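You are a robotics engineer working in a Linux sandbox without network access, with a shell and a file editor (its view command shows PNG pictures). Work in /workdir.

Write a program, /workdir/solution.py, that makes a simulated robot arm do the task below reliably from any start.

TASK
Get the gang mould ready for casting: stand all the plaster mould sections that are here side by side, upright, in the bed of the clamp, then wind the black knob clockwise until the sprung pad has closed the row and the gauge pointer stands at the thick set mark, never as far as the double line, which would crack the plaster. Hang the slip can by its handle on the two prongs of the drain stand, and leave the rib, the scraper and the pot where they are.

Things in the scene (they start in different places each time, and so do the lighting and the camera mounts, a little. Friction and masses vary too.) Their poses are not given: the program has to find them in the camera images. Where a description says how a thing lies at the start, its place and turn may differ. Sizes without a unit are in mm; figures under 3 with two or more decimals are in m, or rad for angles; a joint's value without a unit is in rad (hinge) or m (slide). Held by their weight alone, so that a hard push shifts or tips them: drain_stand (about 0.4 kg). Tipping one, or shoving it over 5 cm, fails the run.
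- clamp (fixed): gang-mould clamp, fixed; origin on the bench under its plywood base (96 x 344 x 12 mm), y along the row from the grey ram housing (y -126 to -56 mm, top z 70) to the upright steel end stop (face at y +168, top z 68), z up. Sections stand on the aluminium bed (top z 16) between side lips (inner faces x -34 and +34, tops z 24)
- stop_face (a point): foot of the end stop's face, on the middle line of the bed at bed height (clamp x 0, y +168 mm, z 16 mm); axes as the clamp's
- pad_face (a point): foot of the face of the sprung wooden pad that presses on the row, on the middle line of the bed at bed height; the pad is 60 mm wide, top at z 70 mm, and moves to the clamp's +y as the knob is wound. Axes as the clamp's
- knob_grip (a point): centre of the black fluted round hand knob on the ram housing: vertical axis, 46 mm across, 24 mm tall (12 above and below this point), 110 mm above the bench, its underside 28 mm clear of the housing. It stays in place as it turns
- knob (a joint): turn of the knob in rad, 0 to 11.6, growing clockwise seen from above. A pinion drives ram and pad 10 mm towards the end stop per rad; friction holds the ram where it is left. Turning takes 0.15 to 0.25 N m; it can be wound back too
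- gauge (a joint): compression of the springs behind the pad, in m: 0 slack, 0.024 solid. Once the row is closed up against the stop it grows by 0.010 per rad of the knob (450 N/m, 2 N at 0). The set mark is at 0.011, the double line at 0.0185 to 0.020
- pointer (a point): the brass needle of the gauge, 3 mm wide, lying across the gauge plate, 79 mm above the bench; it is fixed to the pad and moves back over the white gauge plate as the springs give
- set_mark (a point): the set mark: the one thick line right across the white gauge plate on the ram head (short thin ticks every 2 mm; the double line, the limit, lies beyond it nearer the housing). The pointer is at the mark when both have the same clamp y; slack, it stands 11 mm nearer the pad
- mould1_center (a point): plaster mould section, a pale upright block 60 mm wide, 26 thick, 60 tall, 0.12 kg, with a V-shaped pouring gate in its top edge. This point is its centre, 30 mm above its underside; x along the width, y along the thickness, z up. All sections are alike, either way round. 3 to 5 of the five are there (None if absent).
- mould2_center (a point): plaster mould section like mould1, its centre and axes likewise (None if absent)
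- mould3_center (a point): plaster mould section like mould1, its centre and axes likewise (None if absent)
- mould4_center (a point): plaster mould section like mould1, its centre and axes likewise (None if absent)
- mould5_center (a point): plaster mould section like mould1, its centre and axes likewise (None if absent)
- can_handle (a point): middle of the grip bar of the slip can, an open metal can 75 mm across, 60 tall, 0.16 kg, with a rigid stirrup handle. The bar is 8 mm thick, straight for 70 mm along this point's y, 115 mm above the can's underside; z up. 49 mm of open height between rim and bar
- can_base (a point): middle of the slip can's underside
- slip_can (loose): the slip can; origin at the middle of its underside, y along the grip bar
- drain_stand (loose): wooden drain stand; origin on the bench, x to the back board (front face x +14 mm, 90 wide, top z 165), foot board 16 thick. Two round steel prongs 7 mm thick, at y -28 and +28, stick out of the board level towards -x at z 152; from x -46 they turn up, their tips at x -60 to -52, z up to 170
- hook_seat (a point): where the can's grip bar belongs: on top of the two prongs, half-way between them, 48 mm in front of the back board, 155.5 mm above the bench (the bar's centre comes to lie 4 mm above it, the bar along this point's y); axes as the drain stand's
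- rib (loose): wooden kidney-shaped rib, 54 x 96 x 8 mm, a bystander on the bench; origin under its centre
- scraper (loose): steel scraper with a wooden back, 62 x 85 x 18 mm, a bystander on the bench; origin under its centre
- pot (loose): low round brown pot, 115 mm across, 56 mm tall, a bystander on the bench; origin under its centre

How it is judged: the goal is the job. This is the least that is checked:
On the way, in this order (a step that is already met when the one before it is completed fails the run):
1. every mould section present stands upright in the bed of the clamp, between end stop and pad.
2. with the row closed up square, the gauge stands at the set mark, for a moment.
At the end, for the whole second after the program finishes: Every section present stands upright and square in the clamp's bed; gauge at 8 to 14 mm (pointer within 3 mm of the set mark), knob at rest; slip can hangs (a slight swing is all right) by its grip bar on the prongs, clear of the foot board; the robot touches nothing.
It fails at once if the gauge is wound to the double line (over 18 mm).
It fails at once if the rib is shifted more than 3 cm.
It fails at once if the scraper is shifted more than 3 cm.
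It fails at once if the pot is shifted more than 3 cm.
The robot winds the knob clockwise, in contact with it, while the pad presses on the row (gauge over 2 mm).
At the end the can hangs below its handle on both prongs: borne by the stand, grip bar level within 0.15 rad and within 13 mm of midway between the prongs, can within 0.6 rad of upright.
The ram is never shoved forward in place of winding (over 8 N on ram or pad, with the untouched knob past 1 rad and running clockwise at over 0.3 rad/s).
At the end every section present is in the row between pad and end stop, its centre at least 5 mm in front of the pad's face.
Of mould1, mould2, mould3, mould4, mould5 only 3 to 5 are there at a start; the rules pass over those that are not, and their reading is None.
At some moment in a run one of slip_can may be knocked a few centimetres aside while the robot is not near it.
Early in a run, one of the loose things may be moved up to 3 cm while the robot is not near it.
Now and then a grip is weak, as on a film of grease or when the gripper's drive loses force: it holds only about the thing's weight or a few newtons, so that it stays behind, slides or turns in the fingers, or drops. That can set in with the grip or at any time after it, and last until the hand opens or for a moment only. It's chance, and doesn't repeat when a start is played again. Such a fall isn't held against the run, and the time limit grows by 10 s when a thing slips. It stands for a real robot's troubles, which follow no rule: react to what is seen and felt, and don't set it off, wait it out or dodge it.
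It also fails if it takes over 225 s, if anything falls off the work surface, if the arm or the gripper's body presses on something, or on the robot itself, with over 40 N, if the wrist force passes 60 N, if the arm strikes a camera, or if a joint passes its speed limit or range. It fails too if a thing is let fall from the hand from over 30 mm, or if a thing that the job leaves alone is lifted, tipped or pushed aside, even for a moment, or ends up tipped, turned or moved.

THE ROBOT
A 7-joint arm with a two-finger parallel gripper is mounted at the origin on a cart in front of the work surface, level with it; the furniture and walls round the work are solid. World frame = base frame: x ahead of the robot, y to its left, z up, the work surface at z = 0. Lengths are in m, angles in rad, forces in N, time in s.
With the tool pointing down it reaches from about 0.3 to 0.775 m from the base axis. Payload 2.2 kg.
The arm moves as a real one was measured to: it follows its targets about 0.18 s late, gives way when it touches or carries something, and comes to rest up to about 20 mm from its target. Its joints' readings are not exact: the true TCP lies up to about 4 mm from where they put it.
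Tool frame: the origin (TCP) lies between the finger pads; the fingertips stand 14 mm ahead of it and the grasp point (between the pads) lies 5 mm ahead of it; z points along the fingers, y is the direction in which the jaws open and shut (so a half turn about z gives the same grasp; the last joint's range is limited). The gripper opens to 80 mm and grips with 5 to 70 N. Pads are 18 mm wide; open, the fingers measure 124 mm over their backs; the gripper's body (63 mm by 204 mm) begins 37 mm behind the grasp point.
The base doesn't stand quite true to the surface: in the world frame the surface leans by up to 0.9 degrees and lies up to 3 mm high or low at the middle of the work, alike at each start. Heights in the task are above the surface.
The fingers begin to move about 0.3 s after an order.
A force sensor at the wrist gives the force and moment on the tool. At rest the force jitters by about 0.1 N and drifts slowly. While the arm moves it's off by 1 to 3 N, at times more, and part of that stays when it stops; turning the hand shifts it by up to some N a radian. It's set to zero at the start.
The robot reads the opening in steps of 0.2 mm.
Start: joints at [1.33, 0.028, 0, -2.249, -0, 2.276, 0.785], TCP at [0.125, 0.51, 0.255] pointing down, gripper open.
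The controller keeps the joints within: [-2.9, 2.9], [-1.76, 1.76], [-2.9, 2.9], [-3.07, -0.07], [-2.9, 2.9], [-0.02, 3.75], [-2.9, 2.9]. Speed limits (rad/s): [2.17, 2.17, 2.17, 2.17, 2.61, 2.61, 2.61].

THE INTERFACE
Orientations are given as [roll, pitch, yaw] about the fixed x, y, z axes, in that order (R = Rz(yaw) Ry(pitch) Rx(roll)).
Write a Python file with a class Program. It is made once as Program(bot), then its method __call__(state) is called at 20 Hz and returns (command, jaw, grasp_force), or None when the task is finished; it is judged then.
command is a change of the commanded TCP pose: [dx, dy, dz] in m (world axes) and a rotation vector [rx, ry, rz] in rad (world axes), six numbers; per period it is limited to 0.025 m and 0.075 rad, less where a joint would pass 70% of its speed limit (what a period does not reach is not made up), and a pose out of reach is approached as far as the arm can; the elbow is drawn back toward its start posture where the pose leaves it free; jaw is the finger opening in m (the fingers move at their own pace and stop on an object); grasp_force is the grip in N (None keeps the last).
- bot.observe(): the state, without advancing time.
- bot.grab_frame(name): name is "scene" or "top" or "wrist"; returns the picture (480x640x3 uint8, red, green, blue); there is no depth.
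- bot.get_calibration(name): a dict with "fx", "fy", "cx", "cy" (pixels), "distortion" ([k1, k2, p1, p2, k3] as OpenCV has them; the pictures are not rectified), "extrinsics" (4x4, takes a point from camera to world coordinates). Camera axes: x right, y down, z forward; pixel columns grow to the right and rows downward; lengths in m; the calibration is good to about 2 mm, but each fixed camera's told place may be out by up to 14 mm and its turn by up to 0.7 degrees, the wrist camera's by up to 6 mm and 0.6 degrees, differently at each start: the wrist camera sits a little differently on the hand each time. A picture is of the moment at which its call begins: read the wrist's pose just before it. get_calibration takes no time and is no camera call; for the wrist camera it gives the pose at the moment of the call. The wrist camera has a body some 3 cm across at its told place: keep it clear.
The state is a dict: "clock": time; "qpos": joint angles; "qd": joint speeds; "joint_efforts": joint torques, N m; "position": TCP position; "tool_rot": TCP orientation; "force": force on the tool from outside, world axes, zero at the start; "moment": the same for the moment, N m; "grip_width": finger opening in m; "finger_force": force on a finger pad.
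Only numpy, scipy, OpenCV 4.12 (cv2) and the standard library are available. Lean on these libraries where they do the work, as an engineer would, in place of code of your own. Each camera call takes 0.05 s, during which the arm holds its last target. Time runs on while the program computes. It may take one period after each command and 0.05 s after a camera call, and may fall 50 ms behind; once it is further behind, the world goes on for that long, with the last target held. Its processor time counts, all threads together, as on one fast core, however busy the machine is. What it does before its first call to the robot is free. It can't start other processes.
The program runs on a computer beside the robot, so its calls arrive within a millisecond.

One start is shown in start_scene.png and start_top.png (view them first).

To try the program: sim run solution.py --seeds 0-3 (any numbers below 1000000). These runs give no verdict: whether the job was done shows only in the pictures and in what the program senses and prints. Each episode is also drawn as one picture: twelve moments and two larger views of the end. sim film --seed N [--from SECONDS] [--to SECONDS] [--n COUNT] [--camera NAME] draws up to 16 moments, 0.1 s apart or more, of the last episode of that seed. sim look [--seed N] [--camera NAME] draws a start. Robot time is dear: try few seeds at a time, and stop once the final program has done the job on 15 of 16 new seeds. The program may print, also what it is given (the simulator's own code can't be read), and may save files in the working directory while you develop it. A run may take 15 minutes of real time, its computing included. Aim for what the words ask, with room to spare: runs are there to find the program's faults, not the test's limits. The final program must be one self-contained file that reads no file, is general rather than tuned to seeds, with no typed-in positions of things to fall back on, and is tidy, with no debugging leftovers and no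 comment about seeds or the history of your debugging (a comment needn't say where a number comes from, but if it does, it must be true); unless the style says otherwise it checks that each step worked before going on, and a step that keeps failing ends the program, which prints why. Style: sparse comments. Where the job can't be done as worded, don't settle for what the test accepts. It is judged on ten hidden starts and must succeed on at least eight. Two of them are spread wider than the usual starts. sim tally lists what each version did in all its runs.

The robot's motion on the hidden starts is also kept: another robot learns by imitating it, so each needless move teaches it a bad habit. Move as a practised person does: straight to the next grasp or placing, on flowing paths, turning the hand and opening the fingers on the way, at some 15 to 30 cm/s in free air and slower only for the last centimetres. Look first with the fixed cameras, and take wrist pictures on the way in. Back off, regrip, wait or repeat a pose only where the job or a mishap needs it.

```bash
cd /workdir; ls -la; sim --help; python3 -c "import numpy, scipy, cv2; print(numpy.__version__, scipy.__version__, cv2.__version__)"; nproc; free -g
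```

View /workdir/start_scene.png

View /workdir/start_top.png

```text
total 980
drwxr-xr-x  3 agent agent   4096 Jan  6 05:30 .
drwxr-xr-x 23 root  root    4096 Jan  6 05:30 ..
drwxr-xr-x  2 agent agent   4096 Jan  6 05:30 pics
-rw-r--r--  1 agent agent 532530 Jan  1  1970 start_scene.png
-rw-r--r--  1 agent agent 454477 Jan  1  1970 start_top.png
usage: sim [-h] {run,look,film,tally} ...

positional arguments:
  {run,look,film,tally}

options:
  -h, --help            show this help message and exit
2.3.5 1.16.1 4.12.0
4
               total        used        free      shared  buff/cache   available
Mem:               7           0           6           0           0           7
Swap:              0           0           0
```

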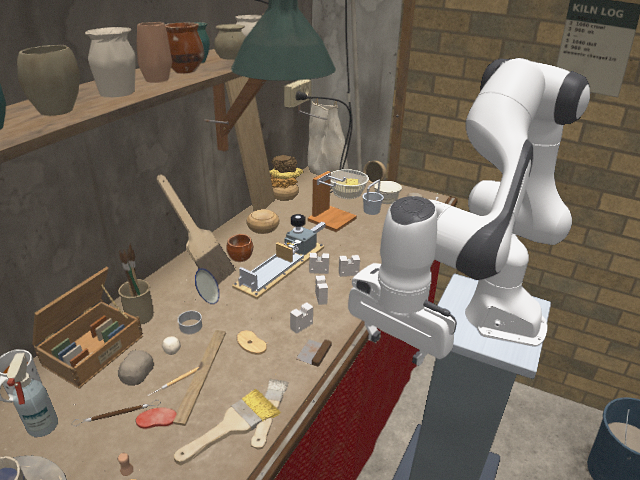

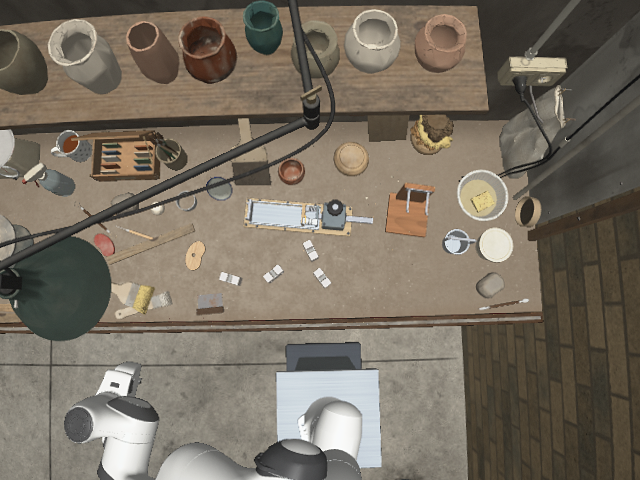

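```bash
cd /workdir; for c in run look film tally; do sim $c --help; done; ls pics; which sim; pip list 2>/dev/null
```

```text
usage: sim run [-h] [--seeds SEEDS] [--film] program

positional arguments:
  program

options:
  -h, --help     show this help message and exit
  --seeds SEEDS
  --film
usage: sim look [-h] [--seed SEED] [--camera CAMERA]

options:
  -h, --help       show this help message and exit
  --seed SEED
  --camera CAMERA
usage: sim film [-h] [--seed SEED] [--from START] [--to STOP] [--n N]
                [--camera CAMERA]

options:
  -h, --help       show this help message and exit
  --seed SEED
  --from START
  --to STOP
  --n N
  --camera CAMERA
usage: sim tally [-h] [program]

positional arguments:
  program

options:
  -h, --help  show this help message and exit
/bin/sim
```

```bash
cd /workdir; for s in 0 1 2 3 4 5; do sim look --seed $s --camera top; done; sim look --seed 0 --camera wrist; ls -la pics
```

```text
picture: /workdir/pics/look_1.png
picture: /workdir/pics/look_2.png
picture: /workdir/pics/look_3.png
picture: /workdir/pics/look_4.png
picture: /workdir/pics/look_5.png
picture: /workdir/pics/look_6.png
picture: /workdir/pics/look_7.png
total 3124
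drwxr-xr-x 2 agent agent   4096 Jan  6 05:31 .
drwxr-xr-x 3 agent agent   4096 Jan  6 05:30 ..
-rw-r--r-- 1 agent agent 456653 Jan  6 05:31 look_1.png
-rw-r--r-- 1 agent agent 457776 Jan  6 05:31 look_2.png
-rw-r--r-- 1 agent agent 470748 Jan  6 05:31 look_3.png
-rw-r--r-- 1 agent agent 457998 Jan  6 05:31 look_4.png
-rw-r--r-- 1 agent agent 458438 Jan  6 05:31 look_5.png
-rw-r--r-- 1 agent agent 461464 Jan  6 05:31 look_6.png
-rw-r--r-- 1 agent agent 421544 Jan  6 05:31 look_7.png
```

```bash
cd /workdir; mkdir -p dev; cat > dev/m.py <<'E'
import cv2,sys,numpy as np
ims=[cv2.imread(f'pics/look_{i}.png') for i in range(1,7)]
print(ims[0].shape)
c=[cv2.resize(i[110:340,150:550],None,fx=2.2,fy=2.2,interpolation=cv2.INTER_CUBIC) for i in ims]
cv2.imwrite('dev/m.png',np.vstack([np.hstack(c[i:i+2]) for i in (0,2,4)]))
E
python3 dev/m.py
```

View /workdir/dev/m.png

View /workdir/pics/look_7.png

```text
(480, 640, 3)
```

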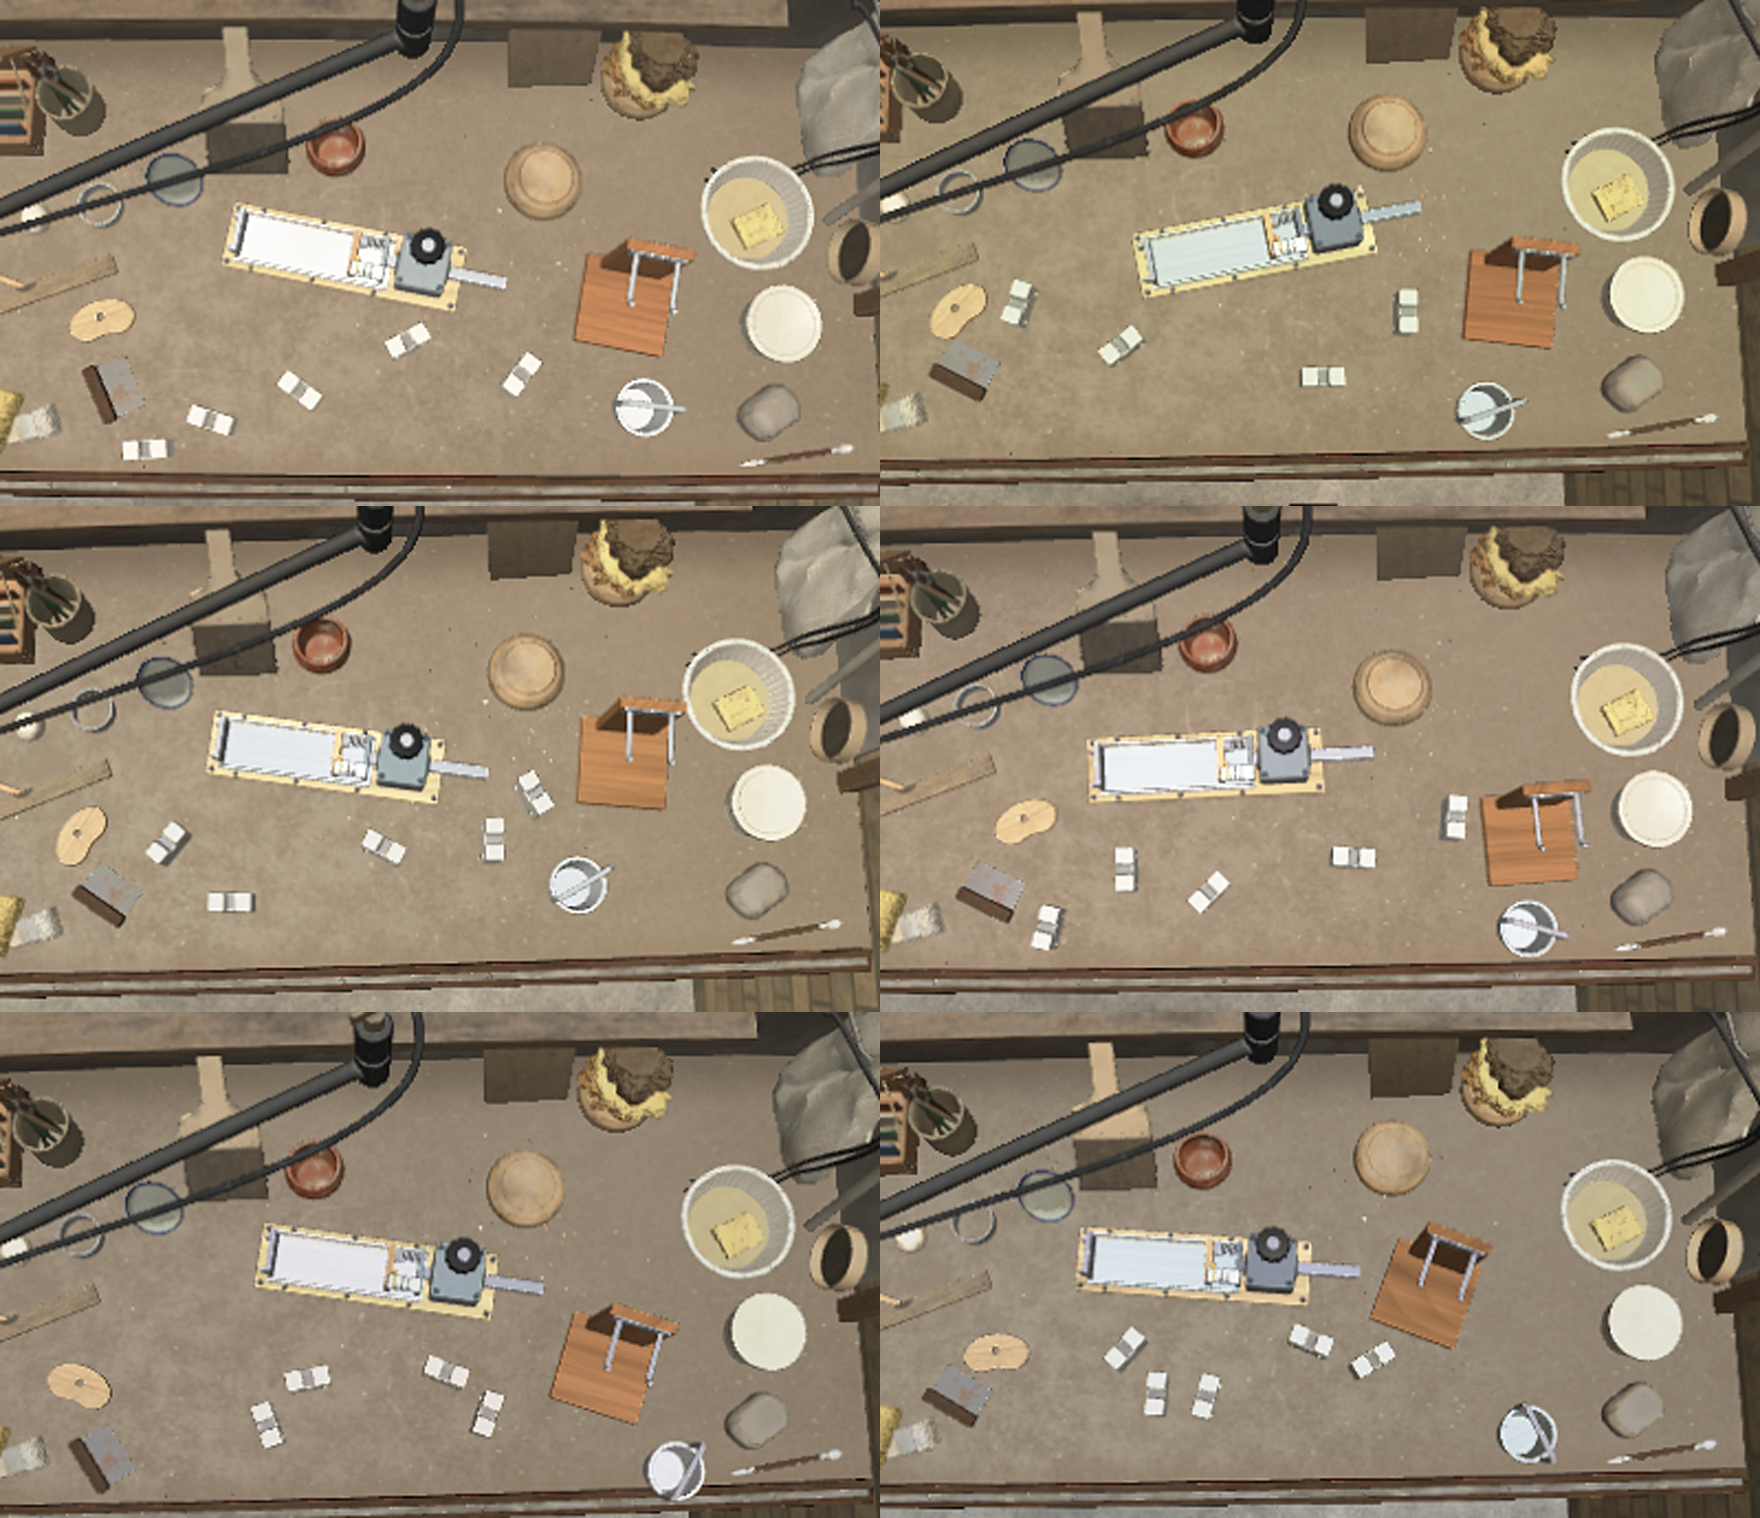

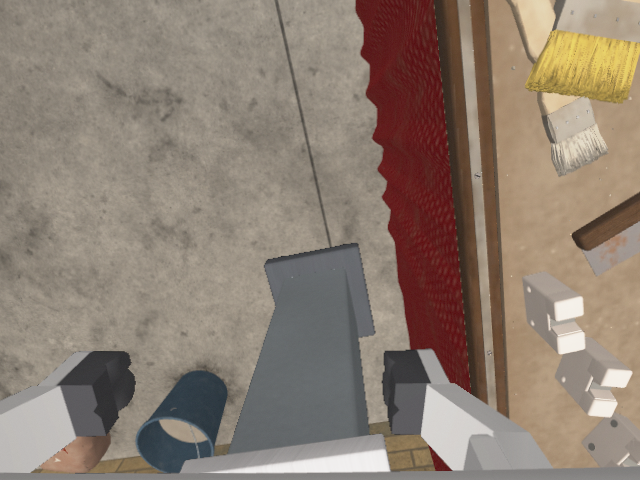

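```bash
cd /workdir; mkdir -p data; cat > dev/probe0.py <<'E'
import numpy as np, cv2, pickle, time, os
class Program:
    def __init__(s,bot):
        s.bot=bot
    def __call__(s,st):
        d={'state':st}
        for n in ('top','scene','wrist'):
            d[n]=(s.bot.get_calibration(n),s.bot.grab_frame(n))
        k=len([f for f in os.listdir('/workdir/data') if f.startswith('start')])
        pickle.dump(d,open(f'/workdir/data/start{k}.pkl','wb'))
        if k==0:
            np.set_printoptions(precision=4,suppress=True)
            print(st)
            for n in ('top','scene','wrist'): print(n,d[n][0])
        return None
E
time sim run dev/probe0.py --seeds 0; ls data pics
```

```text
seed 0: ran (1.45 s)
  peaks (forces smoothed over 0.04 s; joint_speed as a share of its limit): {'wrist_N': 0.05, 'joint_speed': 0.0}
  printed:
    {'clock': 0.0, 'qpos': array([ 1.3299,  0.0324,  0.0001, -2.2493, -0.    ,  2.2766,  0.7854]), 'qd': array([-0.0024, -0.001 , -0.002 , -0.0004,  0.0013,  0.0041,  0.0003]), 'joint_efforts': array([  0.4169, -29.9136,   0.4382,  21.4955,   0.4721,   2.4508,
             0.0286]), 'position': array([0.1251, 0.5093, 0.2521]), 'tool_rot': array([-3.1416,  0.0051,  1.33  ]), 'force': array([0., 0., 0.]), 'moment': array([-0.0024, -0.0016, -0.0037]), 'finger_force': 0.0, 'grip_width': 0.08058499999999999}
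    top {'fx': 448.8465277230736, 'fy': 448.8465277230736, 'cx': 315.66338110563316, 'cy': 241.76800137041656, 'distortion': array([-0.0919,  0.    ,  0.    ,  0.    ,  0.    ]), 'extrinsics': array([[-0.0031, -0.9873,  0.1585,  0.3546],
           [-1.    ,  0.0018, -0.0083,  0.0654],
           [ 0.0079, -0.1586, -0.9873,  1.412 ],
           [ 0.    ,  0.    ,  0.    ,  1.    ]])}
    scene {'fx': 500.1138159163177, 'fy': 500.1138159163177, 'cx': 319.3841269588862, 'cy': 237.3814306744012, 'distortion': array([-0.1136,  0.    ,  0.    ,  0.    ,  0.    ]), 'extrinsics': array([[-0.8959, -0.1998,  0.3969, -0.0669],
           [-0.4433,  0.462 , -0.7681,  1.1539],
           [-0.0299, -0.8641, -0.5025,  0.8422],
           [ 0.    ,  0.    ,  0.    ,  1.    ]])}
    wrist {'fx': 340.73755212720937, 'fy': 340.73755212720937, 'cx': 324.15739538458064, 'cy': 243.27981627606312, 'distortion': array([-0.0131,  0.    ,  0.    ,  0.    ,  0.    ]), 'extrinsics': array([[ 0.9712, -0.225 , -0.0785,  0.1645],
           [-0.2383, -0.9172, -0.3192,  0.5711],
           [-0.0002,  0.3288, -0.9444,  0.3301],
           [ 0.    ,  0.    ,  0.    ,  1.    ]])}
1 run
data:
start0.pkl

pics:
look_1.png
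look_2.png
look_3.png
look_4.png
look_5.png
look_6.png
look_7.png

real	0m2.701s
user	0m0.029s
sys	0m0.008s
```

```bash
cd /workdir; for s in $(seq 1 23); do sim run dev/probe0.py --seeds $s >/dev/null; done; ls data; cat > dev/m2.py <<'E'
import cv2,sys,numpy as np,pickle
from scipy.spatial.transform import Rotation as R
np.set_printoptions(precision=4,suppress=True,linewidth=200)
ims=[]
for k in range(24):
    d=pickle.load(open(f'data/start{k}.pkl','rb'))
    st=d['state'];T=np.eye(4);T[:3,:3]=R.from_euler('xyz',st['tool_rot']).as_matrix();T[:3,3]=st['position']
    X=np.linalg.inv(T)@d['wrist'][0]['extrinsics']
    if k<8:print(X[:3,3],R.from_matrix(X[:3,:3]).as_euler('xyz',degrees=True),d['wrist'][0]['fx'],d['top'][0]['extrinsics'][:3,3],d['top'][0]['fx'],st['position'])
    c,im=d['top']
    xs,ys=np.meshgrid(np.arange(0.55,-0.6,-0.002),np.arange(0.9,0.25,-0.002))
    P=np.stack([ys,xs,0*xs+.03],-1).reshape(-1,3);E=np.linalg.inv(c['extrinsics'])
    K=np.array([[c['fx'],0,c['cx']],[0,c['fy'],c['cy']],[0,0,1]])
    uv=cv2.projectPoints(P,cv2.Rodrigues(E[:3,:3])[0],E[:3,3],K,c['distortion'])[0].reshape(*xs.shape,2).astype('f4')
    o=cv2.remap(im[...,::-1],uv,None,cv2.INTER_CUBIC).copy()
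    cv2.putText(o,str(k),(5,20),0,.7,(0,255,255),2)
    ims.append(o)
for j in (0,1):
  cv2.imwrite(f'dev/m{j}.png',np.vstack([np.hstack(ims[i:i+3]) for i in range(12*j,12*j+12,3)]))
E
python3 dev/m2.py
```

View /workdir/dev/m0.png

View /workdir/dev/m1.png

```text
start0.pkl
start1.pkl
start10.pkl
start11.pkl
start12.pkl
start13.pkl
start14.pkl
start15.pkl
start16.pkl
start17.pkl
start18.pkl
start19.pkl
start2.pkl
start20.pkl
start21.pkl
start22.pkl
start23.pkl
start3.pkl
start4.pkl
start5.pkl
start6.pkl
start7.pkl
start8.pkl
start9.pkl
[ 0.069   0.0235 -0.0784] [-18.9006  -0.0107  89.9892] 340.73755212720937 [0.3546 0.0654 1.412 ] 448.8465277230736 [0.1251 0.5093 0.2521]
[ 0.069   0.0235 -0.0784] [-18.9007  -0.0107  89.9894] 340.73755212720937 [0.3447 0.0577 1.4011] 448.8465277230736 [0.1251 0.5093 0.2521]
[ 0.069   0.0236 -0.0784] [-18.901   -0.0108  89.9897] 340.73755212720937 [0.3375 0.0466 1.4389] 448.8465277230736 [0.1251 0.5093 0.2521]
[ 0.069   0.0235 -0.0784] [-18.9008  -0.0106  89.9891] 340.73755212720937 [0.3519 0.0466 1.4323] 448.8465277230736 [0.1251 0.5093 0.2521]
[ 0.069   0.0235 -0.0784] [-18.9009  -0.0107  89.9896] 340.73755212720937 [0.3483 0.0557 1.3942] 448.8465277230736 [0.1251 0.5093 0.2521]
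[ 0.069   0.0236 -0.0784] [-18.9005  -0.0107  89.9896] 340.73755212720937 [0.3237 0.054  1.4277] 448.8465277230736 [0.1251 0.5093 0.2521]
[ 0.069   0.0235 -0.0784] [-18.901   -0.0109  89.9893] 340.73755212720937 [0.3281 0.0381 1.4307] 448.8465277230736 [0.1251 0.5093 0.2521]
[ 0.069   0.0235 -0.0784] [-18.9003  -0.0107  89.9892] 340.73755212720937 [0.3434 0.0637 1.3987] 448.8465277230736 [0.1251 0.5093 0.2521]
```

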